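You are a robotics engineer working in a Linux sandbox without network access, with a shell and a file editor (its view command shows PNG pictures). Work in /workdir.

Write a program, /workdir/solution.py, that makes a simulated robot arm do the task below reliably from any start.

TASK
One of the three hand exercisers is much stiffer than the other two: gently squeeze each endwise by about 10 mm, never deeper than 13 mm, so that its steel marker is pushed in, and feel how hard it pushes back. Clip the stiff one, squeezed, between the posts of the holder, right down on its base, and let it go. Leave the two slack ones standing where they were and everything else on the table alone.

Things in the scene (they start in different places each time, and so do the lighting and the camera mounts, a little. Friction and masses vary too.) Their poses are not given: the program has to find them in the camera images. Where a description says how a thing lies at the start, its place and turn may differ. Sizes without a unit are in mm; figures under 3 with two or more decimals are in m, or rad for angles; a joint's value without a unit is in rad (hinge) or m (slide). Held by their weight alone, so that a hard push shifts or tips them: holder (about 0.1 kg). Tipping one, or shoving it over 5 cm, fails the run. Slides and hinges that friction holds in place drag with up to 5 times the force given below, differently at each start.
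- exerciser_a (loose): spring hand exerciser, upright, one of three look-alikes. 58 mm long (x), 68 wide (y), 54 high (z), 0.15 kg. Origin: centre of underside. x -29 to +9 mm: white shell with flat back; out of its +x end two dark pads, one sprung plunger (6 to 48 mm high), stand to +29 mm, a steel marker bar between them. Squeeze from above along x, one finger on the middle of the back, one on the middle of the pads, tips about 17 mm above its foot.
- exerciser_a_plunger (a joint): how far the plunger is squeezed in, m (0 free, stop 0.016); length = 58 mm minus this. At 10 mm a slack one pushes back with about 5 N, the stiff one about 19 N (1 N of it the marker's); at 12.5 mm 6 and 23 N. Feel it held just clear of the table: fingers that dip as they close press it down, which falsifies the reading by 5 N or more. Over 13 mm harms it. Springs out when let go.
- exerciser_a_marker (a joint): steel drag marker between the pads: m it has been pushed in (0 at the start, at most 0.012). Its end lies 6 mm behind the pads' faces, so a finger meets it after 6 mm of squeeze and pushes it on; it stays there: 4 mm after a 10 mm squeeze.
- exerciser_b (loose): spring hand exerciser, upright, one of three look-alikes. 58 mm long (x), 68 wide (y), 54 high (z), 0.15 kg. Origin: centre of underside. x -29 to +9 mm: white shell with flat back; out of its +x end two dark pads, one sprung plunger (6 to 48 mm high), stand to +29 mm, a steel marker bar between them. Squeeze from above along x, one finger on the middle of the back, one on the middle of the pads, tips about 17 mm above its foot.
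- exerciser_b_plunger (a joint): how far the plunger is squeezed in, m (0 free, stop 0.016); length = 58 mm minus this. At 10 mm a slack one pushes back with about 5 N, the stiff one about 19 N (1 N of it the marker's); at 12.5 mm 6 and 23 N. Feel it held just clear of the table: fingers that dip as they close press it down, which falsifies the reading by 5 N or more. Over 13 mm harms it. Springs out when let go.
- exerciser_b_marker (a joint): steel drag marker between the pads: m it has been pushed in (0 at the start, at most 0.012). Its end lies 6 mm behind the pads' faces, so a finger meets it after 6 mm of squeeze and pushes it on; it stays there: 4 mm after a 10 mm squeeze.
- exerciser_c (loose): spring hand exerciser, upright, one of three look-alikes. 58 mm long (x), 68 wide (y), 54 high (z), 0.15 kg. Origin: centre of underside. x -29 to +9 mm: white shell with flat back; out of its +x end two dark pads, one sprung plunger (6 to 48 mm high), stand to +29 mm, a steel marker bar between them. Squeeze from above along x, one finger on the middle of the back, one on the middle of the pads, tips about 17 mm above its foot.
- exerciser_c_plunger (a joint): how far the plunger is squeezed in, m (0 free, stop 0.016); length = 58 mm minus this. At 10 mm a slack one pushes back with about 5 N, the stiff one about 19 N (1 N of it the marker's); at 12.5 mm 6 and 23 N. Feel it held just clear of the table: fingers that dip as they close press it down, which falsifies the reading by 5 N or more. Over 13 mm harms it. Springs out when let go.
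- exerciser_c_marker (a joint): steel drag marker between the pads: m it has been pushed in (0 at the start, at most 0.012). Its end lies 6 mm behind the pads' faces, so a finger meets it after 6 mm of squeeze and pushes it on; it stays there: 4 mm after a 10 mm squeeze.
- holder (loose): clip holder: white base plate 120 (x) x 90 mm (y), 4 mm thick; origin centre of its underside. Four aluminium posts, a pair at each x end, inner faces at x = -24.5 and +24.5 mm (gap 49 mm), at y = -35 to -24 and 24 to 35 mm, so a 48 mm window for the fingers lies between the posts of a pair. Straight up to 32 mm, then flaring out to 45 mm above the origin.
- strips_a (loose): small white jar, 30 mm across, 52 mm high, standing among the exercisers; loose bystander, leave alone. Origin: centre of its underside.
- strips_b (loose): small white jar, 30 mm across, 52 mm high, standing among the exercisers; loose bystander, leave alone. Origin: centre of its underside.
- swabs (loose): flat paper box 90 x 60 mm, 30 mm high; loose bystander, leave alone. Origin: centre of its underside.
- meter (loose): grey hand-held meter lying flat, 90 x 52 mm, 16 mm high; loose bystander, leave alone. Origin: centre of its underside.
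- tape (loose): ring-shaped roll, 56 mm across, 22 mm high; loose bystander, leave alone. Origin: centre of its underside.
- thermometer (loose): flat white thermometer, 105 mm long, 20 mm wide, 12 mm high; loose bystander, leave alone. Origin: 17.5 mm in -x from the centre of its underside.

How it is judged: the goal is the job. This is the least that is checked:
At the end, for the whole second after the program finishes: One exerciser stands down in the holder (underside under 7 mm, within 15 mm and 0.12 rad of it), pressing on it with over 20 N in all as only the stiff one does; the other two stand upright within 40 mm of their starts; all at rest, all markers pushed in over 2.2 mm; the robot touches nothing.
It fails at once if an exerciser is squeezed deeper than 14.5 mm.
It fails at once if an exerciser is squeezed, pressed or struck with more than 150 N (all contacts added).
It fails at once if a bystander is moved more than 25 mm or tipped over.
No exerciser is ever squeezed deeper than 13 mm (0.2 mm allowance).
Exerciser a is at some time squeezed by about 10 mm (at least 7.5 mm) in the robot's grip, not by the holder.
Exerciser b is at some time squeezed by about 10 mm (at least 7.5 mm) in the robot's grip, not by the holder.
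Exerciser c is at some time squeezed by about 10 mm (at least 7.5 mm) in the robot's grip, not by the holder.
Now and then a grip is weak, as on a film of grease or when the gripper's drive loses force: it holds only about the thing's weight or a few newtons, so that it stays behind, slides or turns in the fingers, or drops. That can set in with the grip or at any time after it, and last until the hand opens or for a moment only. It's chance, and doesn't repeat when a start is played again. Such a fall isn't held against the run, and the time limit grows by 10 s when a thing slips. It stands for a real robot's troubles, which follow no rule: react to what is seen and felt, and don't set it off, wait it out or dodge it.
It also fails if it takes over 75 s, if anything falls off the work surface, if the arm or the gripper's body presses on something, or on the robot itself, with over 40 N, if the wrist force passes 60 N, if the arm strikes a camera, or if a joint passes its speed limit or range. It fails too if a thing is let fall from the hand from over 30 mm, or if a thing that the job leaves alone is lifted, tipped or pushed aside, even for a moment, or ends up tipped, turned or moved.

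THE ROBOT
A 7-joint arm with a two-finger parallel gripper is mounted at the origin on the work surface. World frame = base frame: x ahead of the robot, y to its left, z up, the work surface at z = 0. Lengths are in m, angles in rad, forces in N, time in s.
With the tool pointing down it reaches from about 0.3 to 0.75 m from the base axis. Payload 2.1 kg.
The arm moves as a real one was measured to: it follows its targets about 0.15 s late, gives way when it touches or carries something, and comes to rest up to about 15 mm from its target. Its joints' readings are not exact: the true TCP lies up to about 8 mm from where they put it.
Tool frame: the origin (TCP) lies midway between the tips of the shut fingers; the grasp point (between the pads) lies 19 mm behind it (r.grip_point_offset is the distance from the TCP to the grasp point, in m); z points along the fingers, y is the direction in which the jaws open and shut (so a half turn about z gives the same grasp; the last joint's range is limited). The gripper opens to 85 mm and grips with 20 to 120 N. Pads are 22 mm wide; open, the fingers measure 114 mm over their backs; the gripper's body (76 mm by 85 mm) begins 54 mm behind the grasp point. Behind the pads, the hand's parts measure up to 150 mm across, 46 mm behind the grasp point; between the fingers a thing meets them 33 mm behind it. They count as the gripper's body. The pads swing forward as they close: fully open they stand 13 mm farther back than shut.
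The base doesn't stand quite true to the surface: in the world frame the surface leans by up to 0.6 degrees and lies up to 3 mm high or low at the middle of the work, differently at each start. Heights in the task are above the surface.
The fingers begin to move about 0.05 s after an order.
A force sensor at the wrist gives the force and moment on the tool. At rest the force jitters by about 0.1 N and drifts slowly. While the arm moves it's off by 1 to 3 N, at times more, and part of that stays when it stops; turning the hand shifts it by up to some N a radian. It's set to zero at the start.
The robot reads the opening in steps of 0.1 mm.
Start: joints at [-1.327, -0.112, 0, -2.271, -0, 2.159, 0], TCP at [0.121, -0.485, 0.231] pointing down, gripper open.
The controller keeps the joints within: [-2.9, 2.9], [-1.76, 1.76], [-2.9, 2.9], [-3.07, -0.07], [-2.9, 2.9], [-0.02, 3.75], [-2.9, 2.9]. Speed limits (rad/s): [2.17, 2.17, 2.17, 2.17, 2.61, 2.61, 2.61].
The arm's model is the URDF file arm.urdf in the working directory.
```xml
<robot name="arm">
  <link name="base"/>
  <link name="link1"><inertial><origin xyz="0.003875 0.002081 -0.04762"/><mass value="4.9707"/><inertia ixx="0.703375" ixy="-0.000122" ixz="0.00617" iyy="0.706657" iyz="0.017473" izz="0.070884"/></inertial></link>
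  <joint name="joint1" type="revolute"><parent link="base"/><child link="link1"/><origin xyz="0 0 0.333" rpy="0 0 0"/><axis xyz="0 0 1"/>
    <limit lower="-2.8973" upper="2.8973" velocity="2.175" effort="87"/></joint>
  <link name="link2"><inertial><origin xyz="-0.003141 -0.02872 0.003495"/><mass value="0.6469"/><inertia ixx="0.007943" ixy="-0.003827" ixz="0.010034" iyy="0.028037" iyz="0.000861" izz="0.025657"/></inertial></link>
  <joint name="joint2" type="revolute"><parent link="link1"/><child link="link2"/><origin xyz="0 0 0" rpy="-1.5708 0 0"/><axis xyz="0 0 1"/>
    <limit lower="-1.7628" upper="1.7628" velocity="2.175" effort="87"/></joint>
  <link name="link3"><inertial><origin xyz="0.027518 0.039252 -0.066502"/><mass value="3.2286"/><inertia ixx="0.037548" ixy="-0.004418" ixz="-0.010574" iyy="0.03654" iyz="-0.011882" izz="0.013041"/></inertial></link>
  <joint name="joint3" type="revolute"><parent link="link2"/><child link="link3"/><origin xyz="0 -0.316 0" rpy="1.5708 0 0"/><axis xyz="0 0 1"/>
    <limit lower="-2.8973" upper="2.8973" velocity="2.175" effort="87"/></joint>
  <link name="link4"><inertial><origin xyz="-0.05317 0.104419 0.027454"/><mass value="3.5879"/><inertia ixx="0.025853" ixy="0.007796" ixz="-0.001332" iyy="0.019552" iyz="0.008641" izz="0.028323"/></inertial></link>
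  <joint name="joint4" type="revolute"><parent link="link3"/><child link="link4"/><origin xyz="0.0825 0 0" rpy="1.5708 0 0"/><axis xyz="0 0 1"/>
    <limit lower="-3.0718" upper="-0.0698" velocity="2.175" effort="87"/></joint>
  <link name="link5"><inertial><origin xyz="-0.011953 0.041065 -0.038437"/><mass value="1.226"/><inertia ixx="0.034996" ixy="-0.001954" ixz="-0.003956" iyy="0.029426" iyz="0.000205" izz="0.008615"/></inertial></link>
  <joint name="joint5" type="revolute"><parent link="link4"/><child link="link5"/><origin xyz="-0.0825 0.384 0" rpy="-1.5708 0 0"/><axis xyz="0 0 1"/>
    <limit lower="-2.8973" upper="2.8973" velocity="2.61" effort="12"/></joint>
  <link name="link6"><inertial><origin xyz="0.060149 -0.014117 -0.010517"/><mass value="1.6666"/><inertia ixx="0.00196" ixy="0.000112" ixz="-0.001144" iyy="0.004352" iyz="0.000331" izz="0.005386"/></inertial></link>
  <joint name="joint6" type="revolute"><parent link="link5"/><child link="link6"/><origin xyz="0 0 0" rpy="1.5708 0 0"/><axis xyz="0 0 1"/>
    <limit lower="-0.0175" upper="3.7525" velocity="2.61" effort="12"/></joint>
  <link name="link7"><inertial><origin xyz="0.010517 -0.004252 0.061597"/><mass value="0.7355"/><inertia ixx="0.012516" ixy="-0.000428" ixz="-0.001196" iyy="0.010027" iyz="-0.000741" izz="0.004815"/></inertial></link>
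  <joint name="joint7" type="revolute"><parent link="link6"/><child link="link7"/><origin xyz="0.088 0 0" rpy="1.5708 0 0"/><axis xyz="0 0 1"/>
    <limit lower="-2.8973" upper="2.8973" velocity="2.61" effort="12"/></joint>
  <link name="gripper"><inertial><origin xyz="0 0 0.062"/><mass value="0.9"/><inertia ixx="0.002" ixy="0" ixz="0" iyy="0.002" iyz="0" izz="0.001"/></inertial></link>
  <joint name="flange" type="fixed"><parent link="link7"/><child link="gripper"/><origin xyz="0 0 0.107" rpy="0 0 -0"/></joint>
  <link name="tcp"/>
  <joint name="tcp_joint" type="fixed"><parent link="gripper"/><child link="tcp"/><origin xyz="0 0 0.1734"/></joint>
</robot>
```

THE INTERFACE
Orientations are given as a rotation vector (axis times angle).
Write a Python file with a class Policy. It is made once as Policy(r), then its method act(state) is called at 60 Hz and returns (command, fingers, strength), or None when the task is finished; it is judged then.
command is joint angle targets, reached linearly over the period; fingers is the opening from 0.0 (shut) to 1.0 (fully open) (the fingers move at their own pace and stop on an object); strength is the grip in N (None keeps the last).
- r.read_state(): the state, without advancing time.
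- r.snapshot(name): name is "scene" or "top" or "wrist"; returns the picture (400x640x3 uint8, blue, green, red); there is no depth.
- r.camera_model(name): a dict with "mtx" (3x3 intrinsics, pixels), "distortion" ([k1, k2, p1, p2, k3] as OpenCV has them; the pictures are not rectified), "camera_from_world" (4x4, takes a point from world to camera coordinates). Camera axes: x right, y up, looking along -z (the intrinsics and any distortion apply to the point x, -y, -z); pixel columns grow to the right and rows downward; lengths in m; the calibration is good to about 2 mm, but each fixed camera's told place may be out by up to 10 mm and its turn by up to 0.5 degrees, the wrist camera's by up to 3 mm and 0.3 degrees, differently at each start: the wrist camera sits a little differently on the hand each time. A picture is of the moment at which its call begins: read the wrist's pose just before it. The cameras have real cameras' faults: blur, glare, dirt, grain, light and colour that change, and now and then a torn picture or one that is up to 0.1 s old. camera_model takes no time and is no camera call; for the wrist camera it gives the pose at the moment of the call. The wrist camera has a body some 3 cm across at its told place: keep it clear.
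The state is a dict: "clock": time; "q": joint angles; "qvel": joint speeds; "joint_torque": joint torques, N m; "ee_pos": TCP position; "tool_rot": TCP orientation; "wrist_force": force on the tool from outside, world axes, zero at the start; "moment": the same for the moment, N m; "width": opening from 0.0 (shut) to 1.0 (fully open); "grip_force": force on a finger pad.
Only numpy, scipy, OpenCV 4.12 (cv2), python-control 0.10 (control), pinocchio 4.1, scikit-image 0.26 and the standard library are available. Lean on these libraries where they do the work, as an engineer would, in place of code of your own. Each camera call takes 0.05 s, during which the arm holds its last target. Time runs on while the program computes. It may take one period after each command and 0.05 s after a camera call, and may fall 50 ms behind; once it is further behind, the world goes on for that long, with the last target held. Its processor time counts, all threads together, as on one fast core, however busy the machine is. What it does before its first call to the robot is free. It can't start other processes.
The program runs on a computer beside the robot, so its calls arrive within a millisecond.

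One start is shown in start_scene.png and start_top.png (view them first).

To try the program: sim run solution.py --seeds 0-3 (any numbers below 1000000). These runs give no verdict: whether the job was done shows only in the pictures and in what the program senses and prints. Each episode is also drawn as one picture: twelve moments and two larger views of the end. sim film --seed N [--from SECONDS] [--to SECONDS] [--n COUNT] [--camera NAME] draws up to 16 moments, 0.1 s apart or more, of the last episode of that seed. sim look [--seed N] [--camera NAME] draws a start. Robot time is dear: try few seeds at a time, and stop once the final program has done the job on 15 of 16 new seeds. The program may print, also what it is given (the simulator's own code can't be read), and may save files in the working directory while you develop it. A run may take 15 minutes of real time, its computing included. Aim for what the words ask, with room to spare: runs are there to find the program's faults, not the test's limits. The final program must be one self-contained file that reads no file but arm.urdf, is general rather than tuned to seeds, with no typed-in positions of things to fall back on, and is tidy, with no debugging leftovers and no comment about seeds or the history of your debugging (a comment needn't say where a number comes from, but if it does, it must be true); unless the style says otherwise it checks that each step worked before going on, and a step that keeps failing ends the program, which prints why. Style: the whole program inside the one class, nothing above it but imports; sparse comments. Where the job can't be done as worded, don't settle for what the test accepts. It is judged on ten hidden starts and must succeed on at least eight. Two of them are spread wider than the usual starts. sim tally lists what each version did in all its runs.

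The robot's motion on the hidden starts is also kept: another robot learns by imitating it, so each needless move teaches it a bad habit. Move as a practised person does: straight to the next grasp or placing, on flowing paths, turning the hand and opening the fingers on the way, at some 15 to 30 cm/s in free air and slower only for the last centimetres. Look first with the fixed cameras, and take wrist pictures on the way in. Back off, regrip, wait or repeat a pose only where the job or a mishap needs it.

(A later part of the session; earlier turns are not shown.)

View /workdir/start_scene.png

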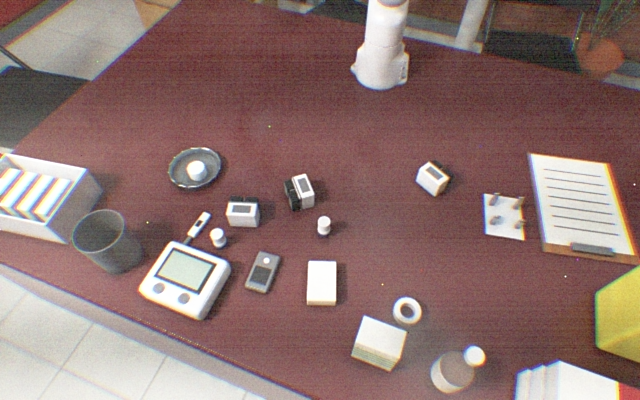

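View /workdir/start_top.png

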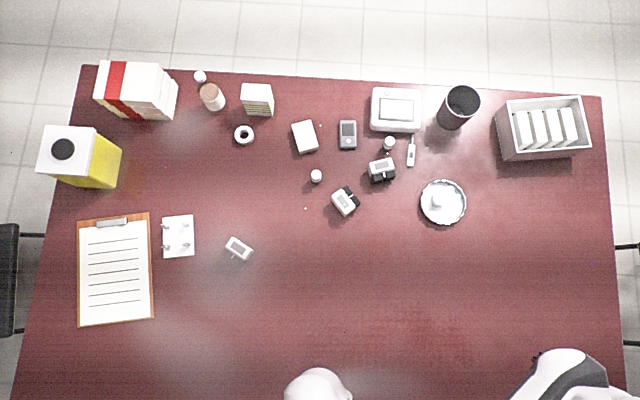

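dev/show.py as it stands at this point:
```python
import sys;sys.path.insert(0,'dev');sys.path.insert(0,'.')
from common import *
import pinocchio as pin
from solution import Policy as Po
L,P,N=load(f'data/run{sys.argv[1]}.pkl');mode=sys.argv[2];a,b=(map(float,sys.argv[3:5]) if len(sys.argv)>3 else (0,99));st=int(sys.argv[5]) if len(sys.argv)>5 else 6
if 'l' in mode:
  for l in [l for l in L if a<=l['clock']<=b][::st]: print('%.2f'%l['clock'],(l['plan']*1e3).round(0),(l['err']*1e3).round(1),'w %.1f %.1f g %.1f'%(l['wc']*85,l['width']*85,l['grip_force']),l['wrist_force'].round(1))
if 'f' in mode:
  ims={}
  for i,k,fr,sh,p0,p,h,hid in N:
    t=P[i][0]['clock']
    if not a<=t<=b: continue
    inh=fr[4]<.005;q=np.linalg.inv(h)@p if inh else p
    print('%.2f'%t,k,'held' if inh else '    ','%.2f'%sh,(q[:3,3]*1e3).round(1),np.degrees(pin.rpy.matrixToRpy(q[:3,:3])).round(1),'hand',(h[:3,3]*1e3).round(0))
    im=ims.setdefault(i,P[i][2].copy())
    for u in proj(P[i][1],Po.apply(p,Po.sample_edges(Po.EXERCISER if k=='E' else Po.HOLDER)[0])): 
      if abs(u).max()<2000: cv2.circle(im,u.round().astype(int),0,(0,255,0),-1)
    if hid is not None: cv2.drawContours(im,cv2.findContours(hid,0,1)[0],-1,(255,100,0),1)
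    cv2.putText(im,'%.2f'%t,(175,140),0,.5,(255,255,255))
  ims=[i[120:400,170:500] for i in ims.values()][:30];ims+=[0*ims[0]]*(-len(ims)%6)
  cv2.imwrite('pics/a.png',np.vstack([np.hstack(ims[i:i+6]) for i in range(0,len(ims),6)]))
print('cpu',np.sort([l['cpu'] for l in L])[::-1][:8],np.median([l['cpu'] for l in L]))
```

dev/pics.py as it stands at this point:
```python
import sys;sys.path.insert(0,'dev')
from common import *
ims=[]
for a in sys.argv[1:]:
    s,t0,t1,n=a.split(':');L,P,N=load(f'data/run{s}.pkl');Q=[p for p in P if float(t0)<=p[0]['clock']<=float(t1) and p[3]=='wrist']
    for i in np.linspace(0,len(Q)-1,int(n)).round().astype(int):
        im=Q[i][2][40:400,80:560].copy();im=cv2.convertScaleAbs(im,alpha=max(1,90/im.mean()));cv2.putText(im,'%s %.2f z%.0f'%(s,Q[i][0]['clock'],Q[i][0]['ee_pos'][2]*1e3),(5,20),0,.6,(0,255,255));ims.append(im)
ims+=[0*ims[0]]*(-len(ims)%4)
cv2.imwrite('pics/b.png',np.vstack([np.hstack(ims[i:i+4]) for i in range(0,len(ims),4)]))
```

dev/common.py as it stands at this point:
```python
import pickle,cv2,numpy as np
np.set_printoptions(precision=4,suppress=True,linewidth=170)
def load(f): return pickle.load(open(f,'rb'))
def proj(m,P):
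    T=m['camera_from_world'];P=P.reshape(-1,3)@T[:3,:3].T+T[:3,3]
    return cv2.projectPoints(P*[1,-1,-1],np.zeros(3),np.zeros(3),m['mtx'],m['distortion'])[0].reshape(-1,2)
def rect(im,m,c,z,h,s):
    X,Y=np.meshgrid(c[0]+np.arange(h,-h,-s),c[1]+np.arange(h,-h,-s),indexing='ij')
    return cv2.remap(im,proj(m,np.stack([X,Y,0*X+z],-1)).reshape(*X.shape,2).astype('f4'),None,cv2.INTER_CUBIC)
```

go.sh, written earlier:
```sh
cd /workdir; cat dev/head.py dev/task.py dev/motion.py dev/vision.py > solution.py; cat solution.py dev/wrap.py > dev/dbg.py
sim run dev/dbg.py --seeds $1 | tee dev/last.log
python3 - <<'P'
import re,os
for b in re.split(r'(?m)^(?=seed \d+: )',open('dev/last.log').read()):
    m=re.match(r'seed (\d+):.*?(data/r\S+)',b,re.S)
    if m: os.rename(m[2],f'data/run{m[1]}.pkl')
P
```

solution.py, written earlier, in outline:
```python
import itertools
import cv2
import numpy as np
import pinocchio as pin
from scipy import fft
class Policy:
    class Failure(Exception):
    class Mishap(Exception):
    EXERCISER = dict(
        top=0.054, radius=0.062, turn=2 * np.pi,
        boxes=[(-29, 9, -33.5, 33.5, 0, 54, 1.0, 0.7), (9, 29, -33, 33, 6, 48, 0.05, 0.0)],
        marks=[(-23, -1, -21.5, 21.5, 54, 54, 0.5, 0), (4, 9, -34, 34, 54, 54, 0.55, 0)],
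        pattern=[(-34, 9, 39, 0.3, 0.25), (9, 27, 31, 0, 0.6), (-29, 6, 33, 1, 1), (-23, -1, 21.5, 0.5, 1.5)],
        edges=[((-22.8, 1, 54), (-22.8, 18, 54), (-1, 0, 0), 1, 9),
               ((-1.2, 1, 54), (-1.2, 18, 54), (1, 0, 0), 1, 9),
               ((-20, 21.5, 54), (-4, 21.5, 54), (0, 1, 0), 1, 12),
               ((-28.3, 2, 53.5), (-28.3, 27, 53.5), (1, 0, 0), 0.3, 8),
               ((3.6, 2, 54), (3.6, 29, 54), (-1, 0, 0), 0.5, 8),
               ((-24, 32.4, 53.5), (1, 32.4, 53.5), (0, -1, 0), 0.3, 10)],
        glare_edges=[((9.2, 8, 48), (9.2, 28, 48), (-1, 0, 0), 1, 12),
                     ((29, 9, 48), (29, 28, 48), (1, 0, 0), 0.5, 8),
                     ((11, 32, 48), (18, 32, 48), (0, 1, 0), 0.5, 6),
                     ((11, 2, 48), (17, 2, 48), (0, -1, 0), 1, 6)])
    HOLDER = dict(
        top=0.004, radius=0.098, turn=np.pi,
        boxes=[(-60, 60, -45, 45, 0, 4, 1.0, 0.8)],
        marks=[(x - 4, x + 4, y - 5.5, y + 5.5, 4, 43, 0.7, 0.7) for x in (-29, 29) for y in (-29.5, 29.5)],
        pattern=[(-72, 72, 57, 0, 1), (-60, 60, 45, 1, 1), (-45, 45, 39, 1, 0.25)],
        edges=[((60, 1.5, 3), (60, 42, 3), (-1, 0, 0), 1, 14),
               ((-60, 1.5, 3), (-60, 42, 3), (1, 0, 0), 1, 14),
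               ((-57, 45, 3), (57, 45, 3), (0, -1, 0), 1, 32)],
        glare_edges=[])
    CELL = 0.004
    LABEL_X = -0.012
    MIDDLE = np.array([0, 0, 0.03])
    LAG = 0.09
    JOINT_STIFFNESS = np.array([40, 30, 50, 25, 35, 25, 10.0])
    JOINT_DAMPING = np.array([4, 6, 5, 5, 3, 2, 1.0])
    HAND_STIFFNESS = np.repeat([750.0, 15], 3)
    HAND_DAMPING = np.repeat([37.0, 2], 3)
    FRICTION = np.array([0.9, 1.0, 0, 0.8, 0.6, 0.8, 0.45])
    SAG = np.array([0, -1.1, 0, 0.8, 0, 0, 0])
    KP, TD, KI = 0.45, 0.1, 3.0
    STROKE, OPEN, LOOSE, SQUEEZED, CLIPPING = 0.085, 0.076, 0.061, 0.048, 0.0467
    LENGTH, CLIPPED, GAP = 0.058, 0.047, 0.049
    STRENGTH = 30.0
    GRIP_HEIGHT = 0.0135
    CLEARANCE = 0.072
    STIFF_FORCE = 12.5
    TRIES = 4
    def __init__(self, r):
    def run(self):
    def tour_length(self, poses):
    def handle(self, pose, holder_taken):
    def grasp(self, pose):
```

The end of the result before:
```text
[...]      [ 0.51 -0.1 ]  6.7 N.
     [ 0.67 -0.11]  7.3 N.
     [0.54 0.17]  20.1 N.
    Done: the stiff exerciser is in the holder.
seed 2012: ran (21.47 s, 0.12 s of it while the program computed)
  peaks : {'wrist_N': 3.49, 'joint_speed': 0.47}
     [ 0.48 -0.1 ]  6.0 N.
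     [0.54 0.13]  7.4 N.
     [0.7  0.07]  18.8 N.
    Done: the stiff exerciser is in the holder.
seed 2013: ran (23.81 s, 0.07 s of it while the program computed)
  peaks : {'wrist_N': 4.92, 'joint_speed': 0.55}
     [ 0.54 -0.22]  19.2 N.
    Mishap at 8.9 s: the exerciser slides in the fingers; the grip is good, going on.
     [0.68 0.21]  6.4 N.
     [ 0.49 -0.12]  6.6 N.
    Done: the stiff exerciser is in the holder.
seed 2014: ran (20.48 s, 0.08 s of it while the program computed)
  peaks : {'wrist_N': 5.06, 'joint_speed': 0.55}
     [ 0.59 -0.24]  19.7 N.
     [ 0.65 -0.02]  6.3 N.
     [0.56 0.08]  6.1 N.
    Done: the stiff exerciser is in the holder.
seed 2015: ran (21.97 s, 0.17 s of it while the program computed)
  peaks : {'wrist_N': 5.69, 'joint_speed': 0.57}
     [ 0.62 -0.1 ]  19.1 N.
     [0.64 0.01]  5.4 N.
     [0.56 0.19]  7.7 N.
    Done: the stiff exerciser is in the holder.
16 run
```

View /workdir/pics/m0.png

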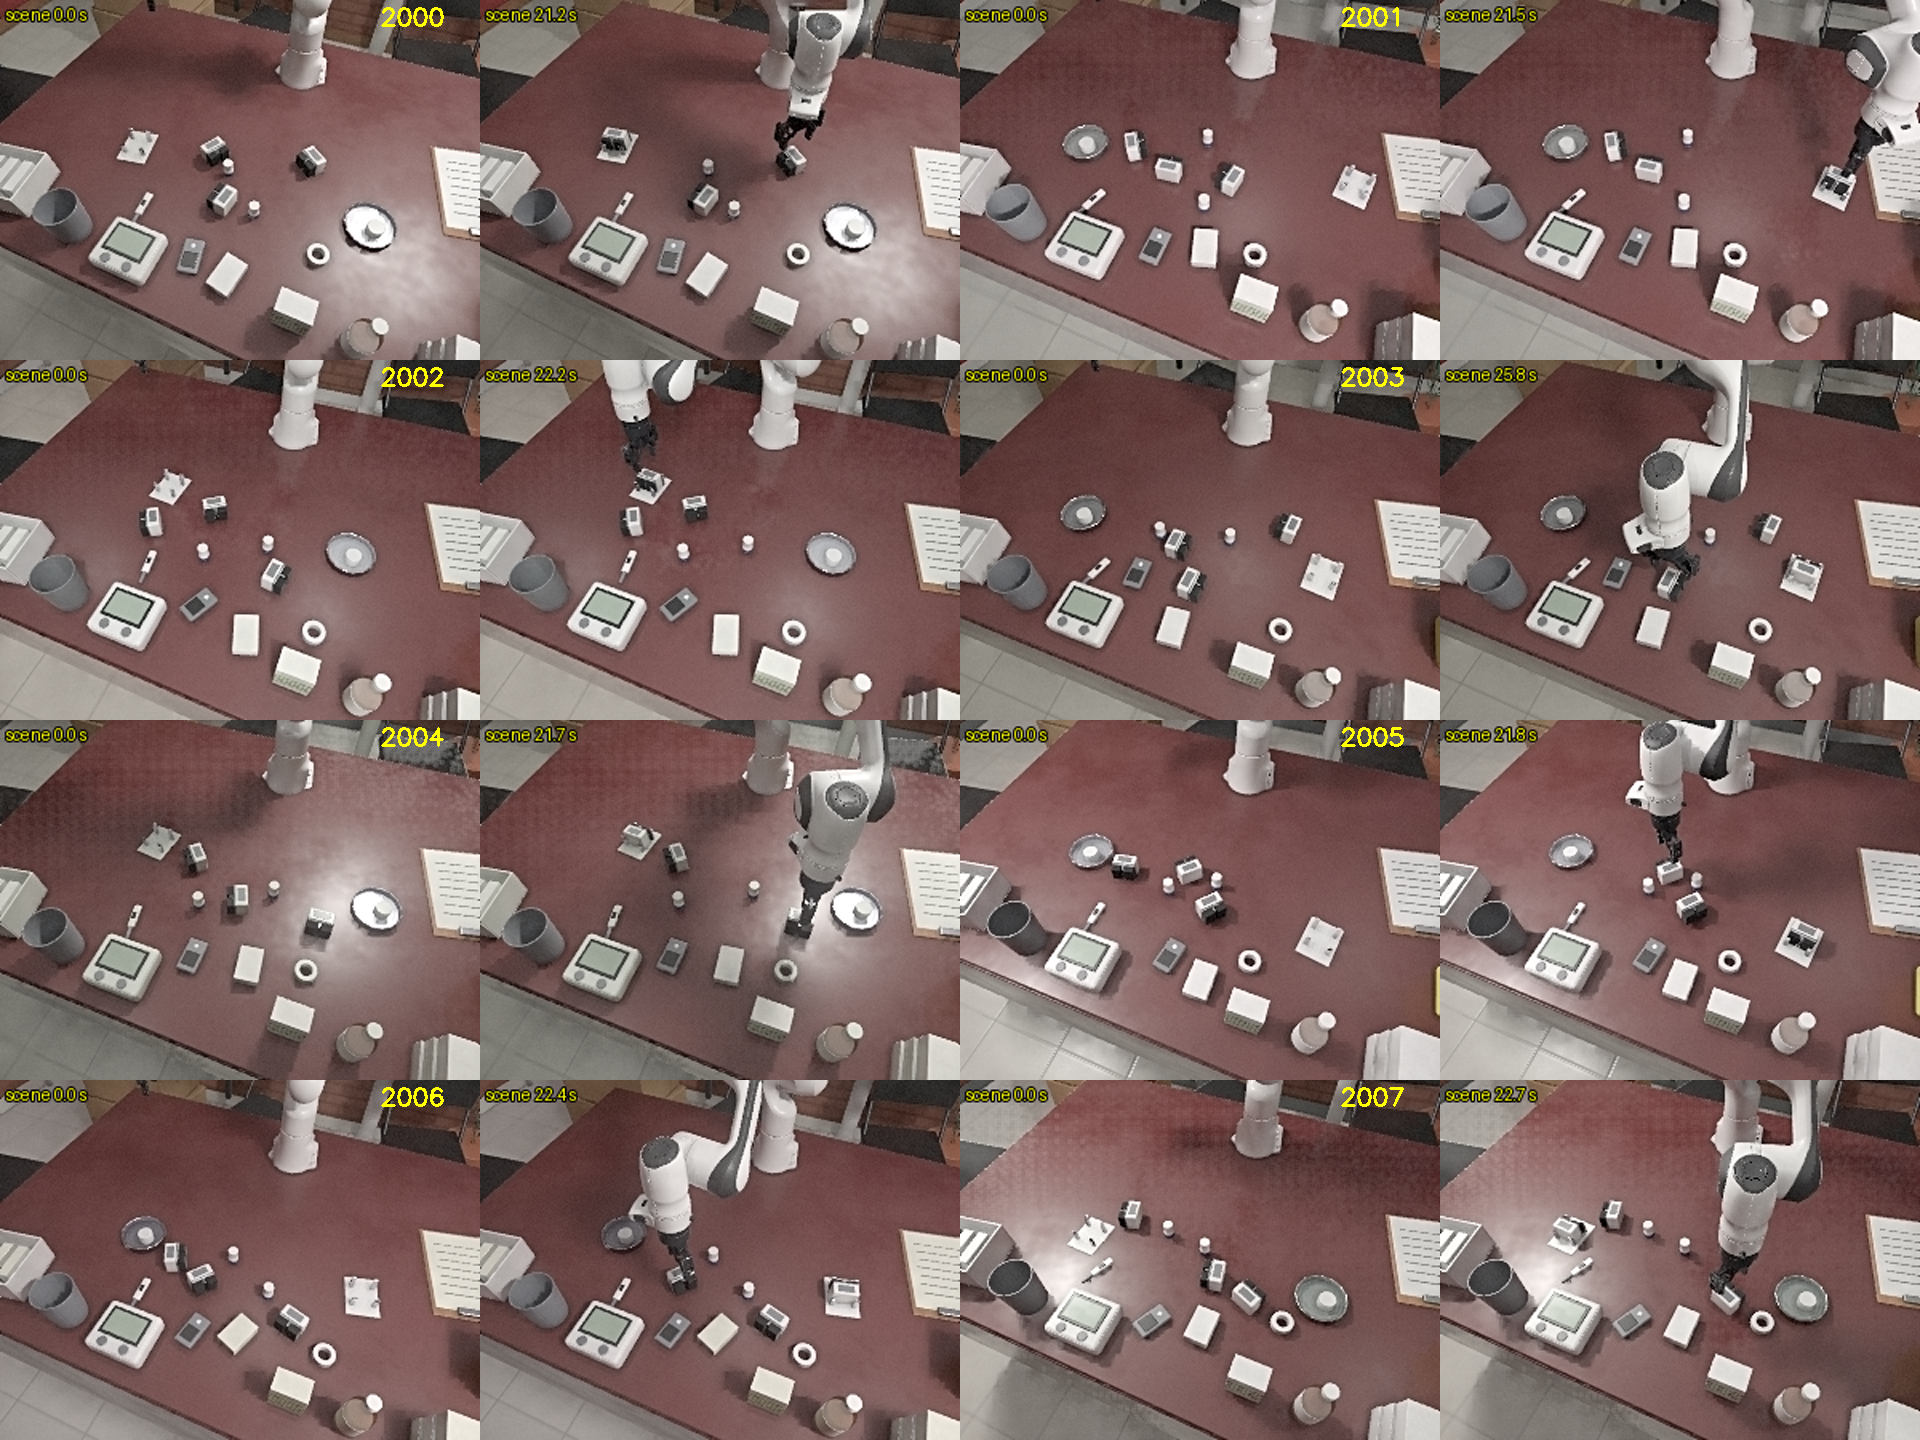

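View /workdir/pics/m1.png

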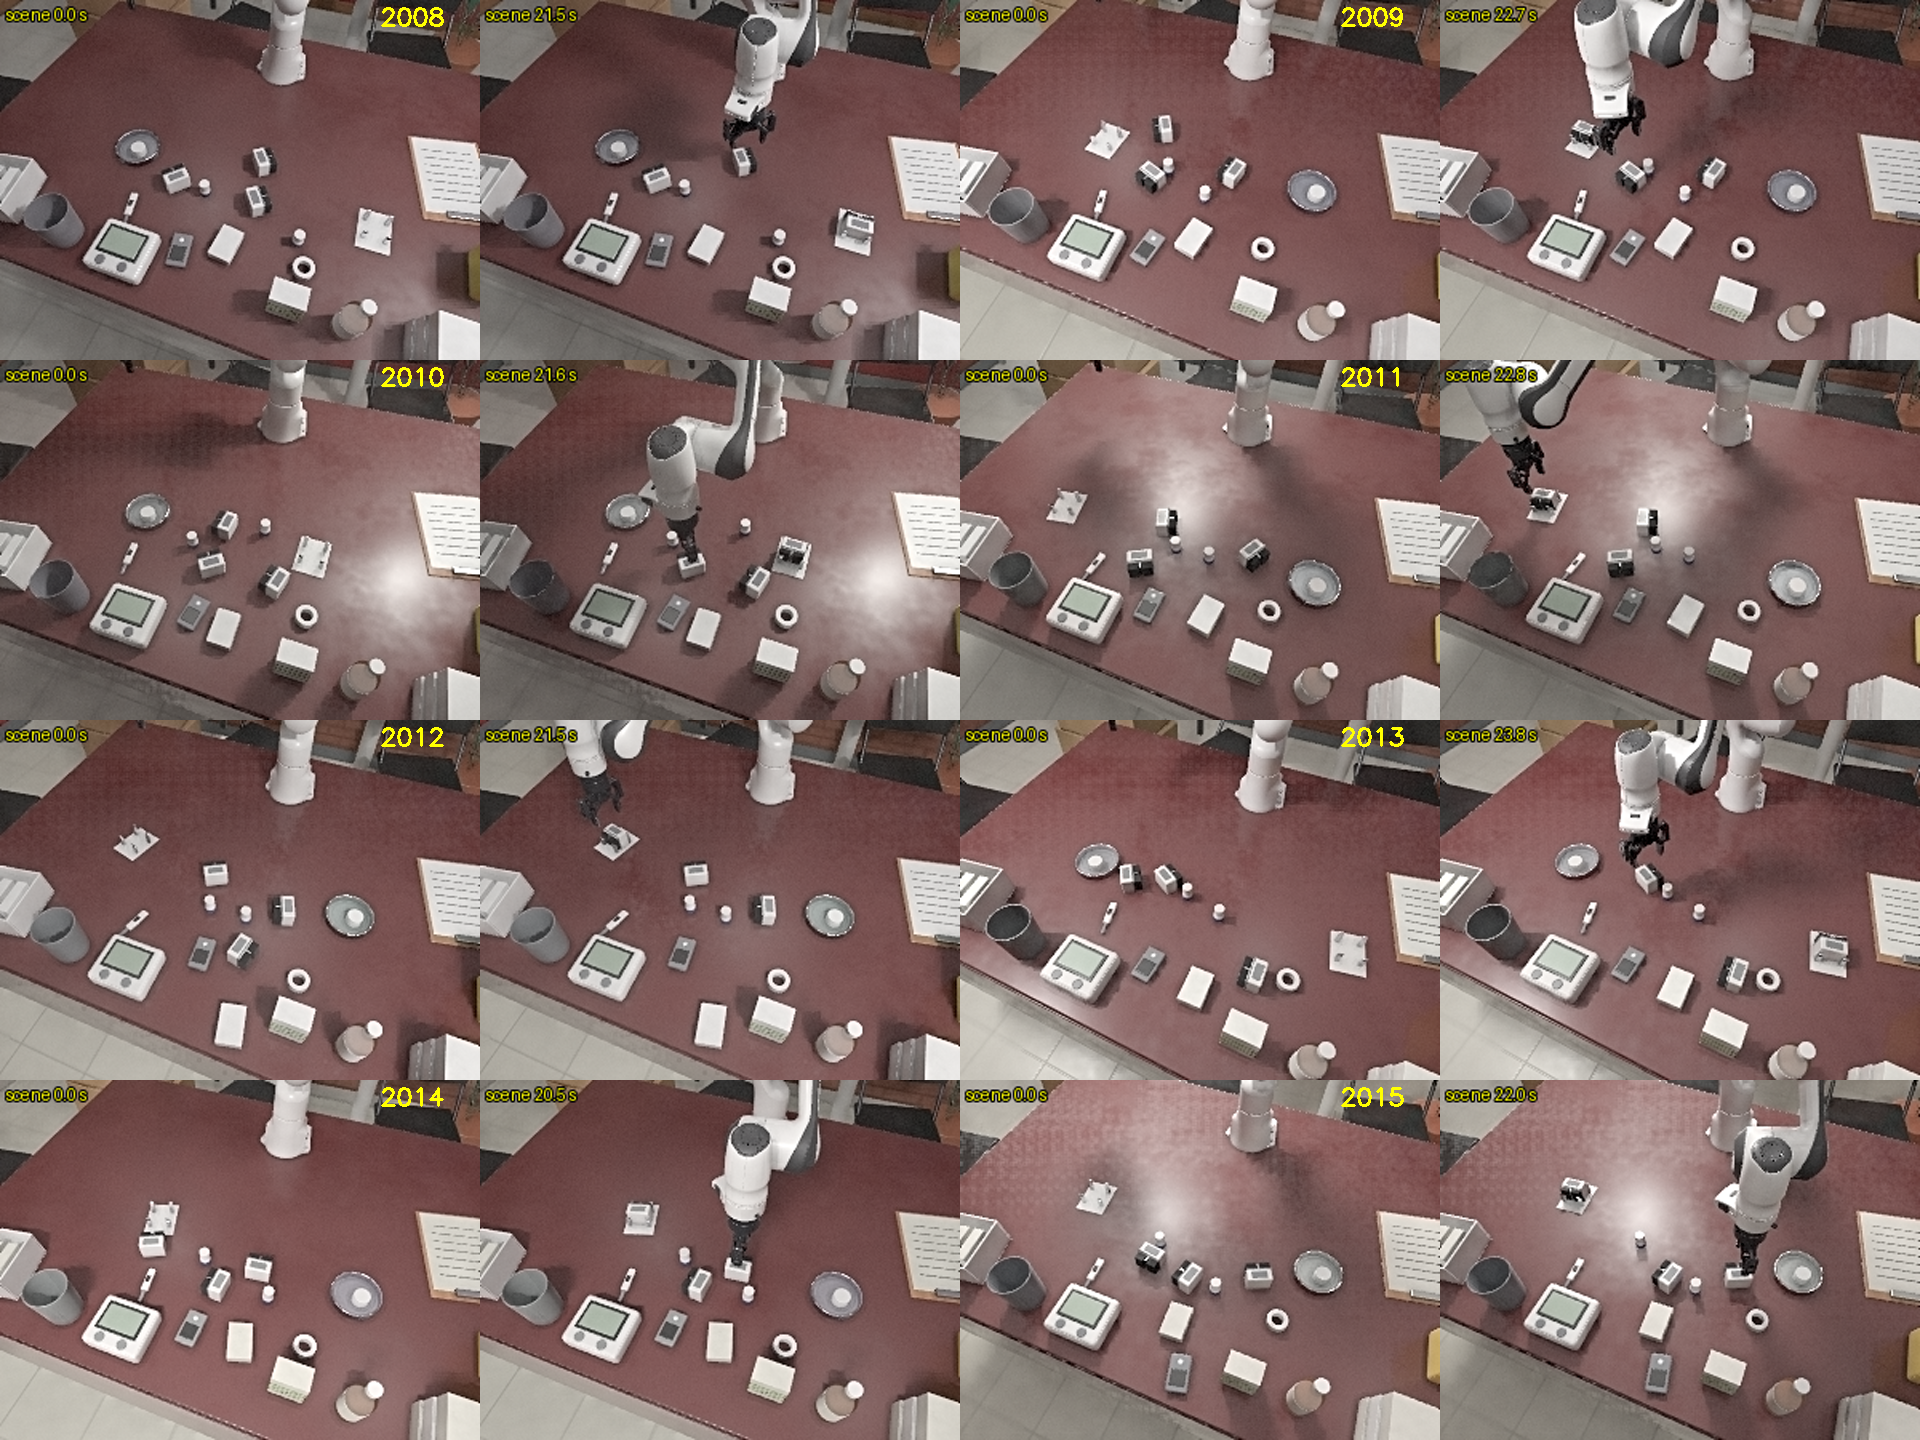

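```bash
cd /workdir; sim film --seed 2009 --from 10.3 --to 11.0 --n 4 --camera wrist; cp $(ls -t pics/*.png | head -1) pics/c.png; bash dev/go.sh 2009 | tail -9; python3 dev/show.py 2009 lf 9.8 11.2 5; python3 dev/pics.py 2009:9.8:14:8
```

View /workdir/pics/c.png

View /workdir/pics/b.png

```text
picture: /workdir/pics/part_1_2009.png
    The exerciser at [ 0.42 -0.16] pushes back with 19.9 N.
    Mishap at 10.8 s: the fingers met something on the way down.
    Mishap at 13.8 s: the fingers met something on the way down.
    Mishap at 16.7 s: the fingers met something on the way down.
    Mishap at 19.7 s: the fingers met something on the way down.
    Stopped: the same exerciser went wrong too often
    data/r219164594_7420.pkl
seed 2009 drawn, picture: /workdir/pics/film_93_2009.png
1 run
9.86 [ 574. -159.   88. 1234.    0.] [ 0.5  0.  -0.9  1.2  4.1  1.6] w 76.0 76.0 g 0.0 [-5.4 -1.9  0.2]
9.94 [ 580. -145.   88. 1214.    0.] [ 0.2  0.  -0.3  1.   3.8  2. ] w 76.0 76.0 g 0.0 [-5.6 -2.3  0.9]
10.07 [ 588. -130.   88. 1197.    0.] [-0.3  0.1  0.   0.9  3.8  1.4] w 76.0 76.0 g 0.0 [-4.6 -2.1 -0.8]
10.16 [ 593. -127.   88. 1202.    0.] [-0.3 -0.1 -0.2  0.7  3.1  0.7] w 76.0 76.0 g 0.0 [-5.3 -2.1 -0.2]
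10.24 [ 595. -126.   88. 1209.    0.] [-0.2  0.1 -0.1  0.6  2.5  0.9] w 76.0 76.0 g 0.0 [-5.4 -1.4  0.4]
10.32 [ 596. -125.   85. 1211.    0.] [0.2 0.3 0.1 0.1 0.3 0.4] w 76.0 76.0 g 0.0 [-5.  -2.1  0.7]
10.41 [ 597. -125.   80. 1210.    0.] [ 0.9  0.4  0.  -0.4 -2.2 -0.7] w 76.0 76.0 g 0.0 [-4.8 -1.   0.8]
10.54 [ 597. -125.   66. 1209.    0.] [ 0.3  0.5 -0.4 -0.3 -1.4 -1. ] w 76.0 76.0 g 0.0 [-5.1 -2.7  1.2]
10.62 [ 597. -125.   55. 1209.    0.] [ 0.3  0.5 -0.2 -0.4 -1.9 -1. ] w 76.0 76.0 g 0.0 [-6.  -2.7  0.6]
10.71 [ 597. -125.   44. 1209.    0.] [ 0.2  0.6 -0.1 -0.2 -1.  -1.1] w 76.0 76.0 g 0.0 [-5.4 -2.7  0.4]
10.84 [ 597. -125.   36. 1209.    0.] [-5.2  2.5 -0.4  2.7 10.5 -0.7] w 76.0 76.0 g 4.8 [-4.  -4.2  9.9]
10.93 [ 597. -125.   36. 1209.    0.] [-6.4  2.8 -0.3  3.1 12.1 -0.6] w 76.0 76.0 g 4.3 [-3.8 -3.6  7.6]
11.01 [ 597. -125.   36. 1209.    0.] [-6.2  2.4 -1.4  2.9 12.7 -1.1] w 76.0 76.0 g 1.5 [-4.8 -2.7  3.7]
11.09 [ 597. -125.   36. 1209.    0.] [-5.2  1.9 -1.   2.4 10.9 -1.4] w 76.0 76.0 g 3.2 [-5.  -3.3  6.3]
11.18 [ 597. -125.   36. 1209.    0.] [-4.9  1.8 -1.2  2.   9.6 -1.5] w 76.0 76.0 g 2.6 [-4.7 -2.8  4.5]
9.81 E      0.98 [ 596.  -125.9    0.9] [ -0.6   0.  -20.5] hand [ 569. -169.   89.]
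10.01 E      0.96 [ 596.5 -125.3    1.8] [ -0.1   0.1 -20.7] hand [ 585. -137.   88.]
10.46 E      0.96 [ 597.  -124.9    3.2] [  0.5  -0.1 -20.8] hand [ 596. -126.   76.]
10.74 E      0.94 [ 597.7 -123.9    3.5] [  0.9  -0.2 -20.8] hand [ 596. -126.   39.]
cpu [0.2528 0.2421 0.2411 0.2054 0.039  0.0381 0.0381 0.0377] 0.0
```

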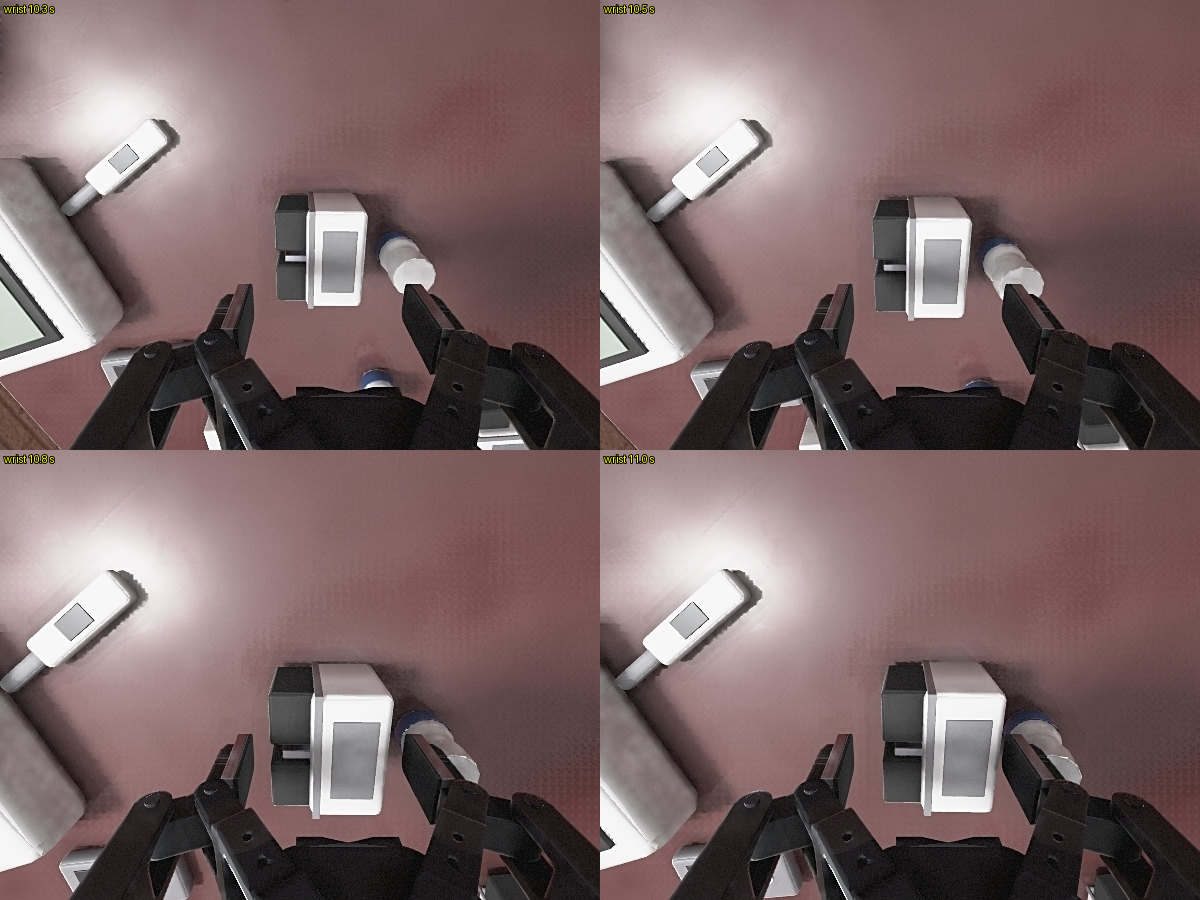

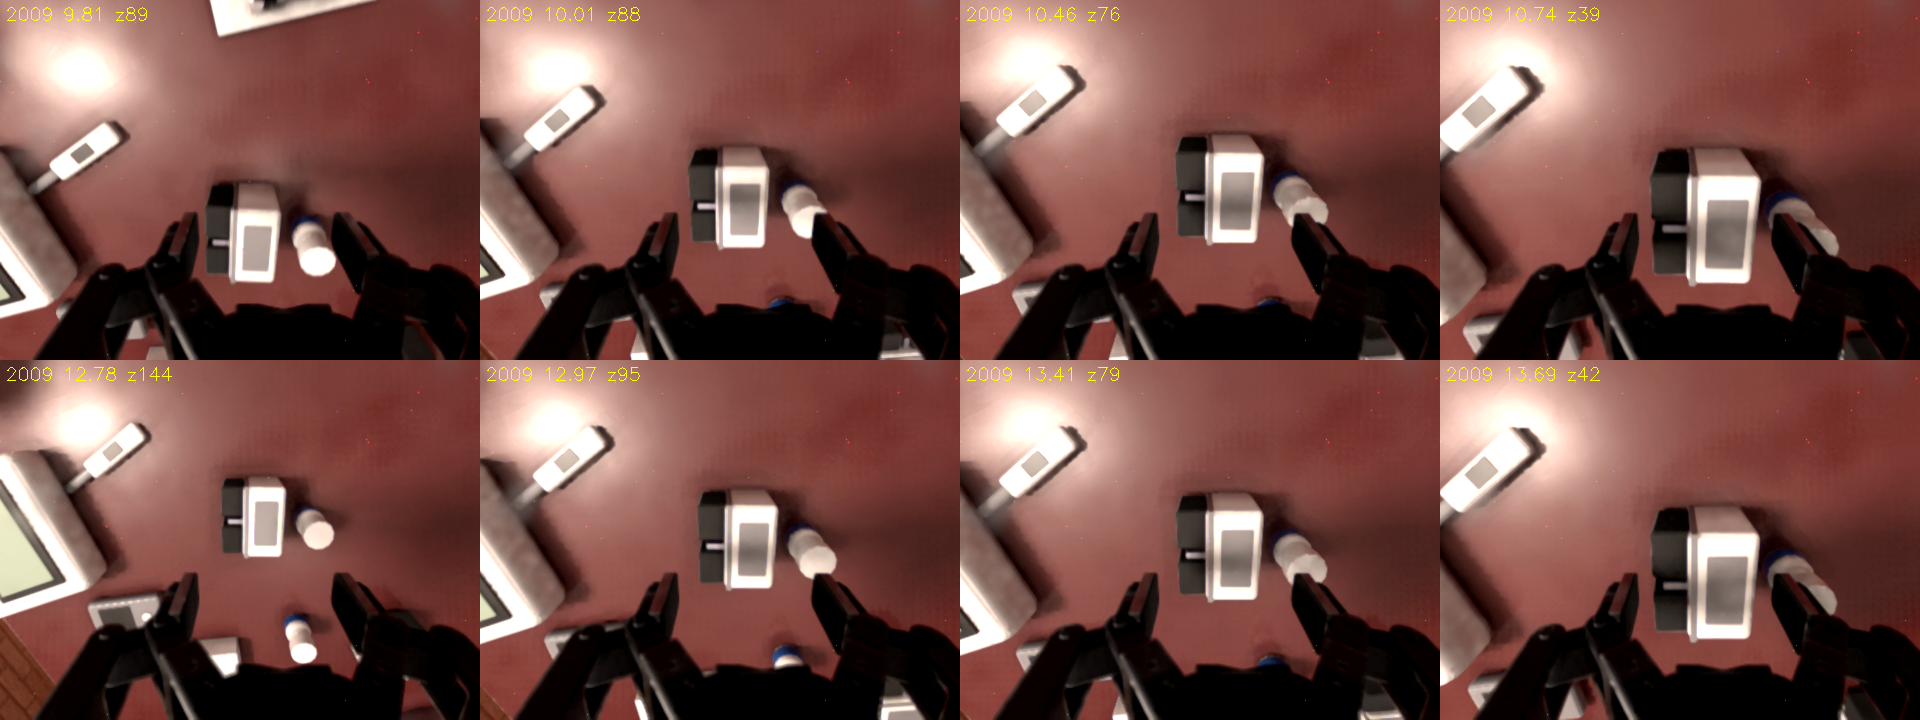

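```bash
cd /workdir; cat > dev/jar.py <<'E'
import sys;sys.path.insert(0,'dev');sys.path.insert(0,'.')
from common import *
from solution import Policy
p=Policy.__new__(Policy);ims=[]
L,P,N=load('data/run2009.pkl')
for t in(9.81,12.3,12.78):
    n=min(N,key=lambda n:abs(P[n[0]][0]['clock']-t));T=n[5]
    X,Y=np.meshgrid(np.arange(-90,10,.2),np.arange(-50,50,.2));W=np.c_[X.ravel(),Y.ravel(),0*X.ravel()+52]/1e3@T[:3,:3].T+T[:3,3]
    im=cv2.convertScaleAbs(cv2.remap(P[n[0]][2],proj(P[n[0]][1],W).reshape(*X.shape,2).astype('f4'),None,cv2.INTER_CUBIC),alpha=1.3)
    for x in(-29,-40,-50,-60,-70,-80): cv2.line(im,(450+5*x,0),(450+5*x,500),(0,255,0))
    cv2.line(im,(0,250),(500,250),(0,255,0));ims.append(im)
cv2.imwrite('pics/a.png',np.hstack(ims))
import pinocchio as pin
def cal(st,m,im,w):
    H=pin.SE3(pin.exp3(st['tool_rot']),st['ee_pos']).homogeneous;v=dict(m);back=.013*(w/.085)**2.5
    red=cv2.GaussianBlur(cv2.medianBlur(im,3)[...,2].astype('f4'),(0,0),.7);o=[]
    for s in(-1,1):
        pts=np.c_[np.linspace(-.007,.007,15),np.full(15,s*w/2),np.full(15,-back)]
        a,b=p.project(v,p.apply(H,np.array([pts,pts-[0,s*.001,0]])));sc=np.linalg.norm(b-a,axis=1)
        off,sharp,_,_=p.find_edges(red,a,(b-a)/sc[:,None],10);x=(off/sc)[sharp];o.append((np.median(x) if len(x) else np.nan,len(x),np.std(x) if len(x) else 0))
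    return (o[0][0]-o[1][0])/2,(o[0][0]+o[1][0])/2,o[0][1],o[1][1],max(o[0][2],o[1][2])
for s in range(24):
    d=load(f'data/s{s}.pkl');c=cal(d['st'],d['wrist_m'],d['wrist'][0],.085);h=np.nan
    try:
        L,P,N=load(f'data/run{s}.pkl');y=[(np.linalg.inv(n[6])@n[5]) for n in N if n[2][4]<.005 and n[3]>.8 and P[n[0]][0]['width']*85<47.5];h=np.median([(p.apply(T,np.array([-.0055,0,.03])))[1] for T in y])*1e3 if y else h
    except FileNotFoundError: pass
    print(s,np.round(c,2),'held %.2f'%h)
E
python3 dev/jar.py
```

View /workdir/pics/a.png

```text
0 [-2.47 -0.3  15.   15.    0.15] held nan
1 [ 0.67 -0.1  15.   15.    0.13] held -0.04
2 [-1.74  0.03 15.   15.    0.92] held -1.40
3 [-1.54 -0.62 15.   15.    1.21] held -1.32
4 [-1.12  0.79 15.   15.    0.2 ] held -1.91
5 [-1.99  0.35 15.   15.    0.19] held -2.56
6 [-2.67 -0.75 15.   15.    0.21] held -2.77
7 [-0.73 -0.28 15.   15.    0.15] held -0.64
8 [-0.46 -0.3  15.   15.    0.09] held -0.77
9 [-2.74 -0.21 15.   15.    0.12] held -2.68
10 [ 0.61  0.39 15.   15.    0.1 ] held -0.06
11 [-2.12  0.15 15.   15.    0.12] held -2.15
12 [ 0.06 -2.01 15.   15.    2.01] held -1.96
13 [-1.28 -2.45 15.   15.    2.38] held -3.33
14 [-0.6  -1.79 15.   15.    0.9 ] held -2.58
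15 [ 0.99 -0.64 15.   15.    0.12] held 0.74
16 [-1.07 -0.65 15.   15.    0.13] held -1.39
17 [-1.19 -0.64 15.   15.    0.14] held -0.59
18 [-2.13 -0.73 12.   15.    0.13] held -1.70
19 [ 0.08  0.06 15.   15.    0.11] held -0.22
20 [-1.61 -0.42 15.   15.    0.12] held -2.05
21 [ 0.5  -2.42 15.   15.    1.87] held -1.65
22 [-1.65  0.16 15.   15.    1.46] held -2.27
23 [-2.1  -0.95 15.   15.    0.72] held -2.00
```

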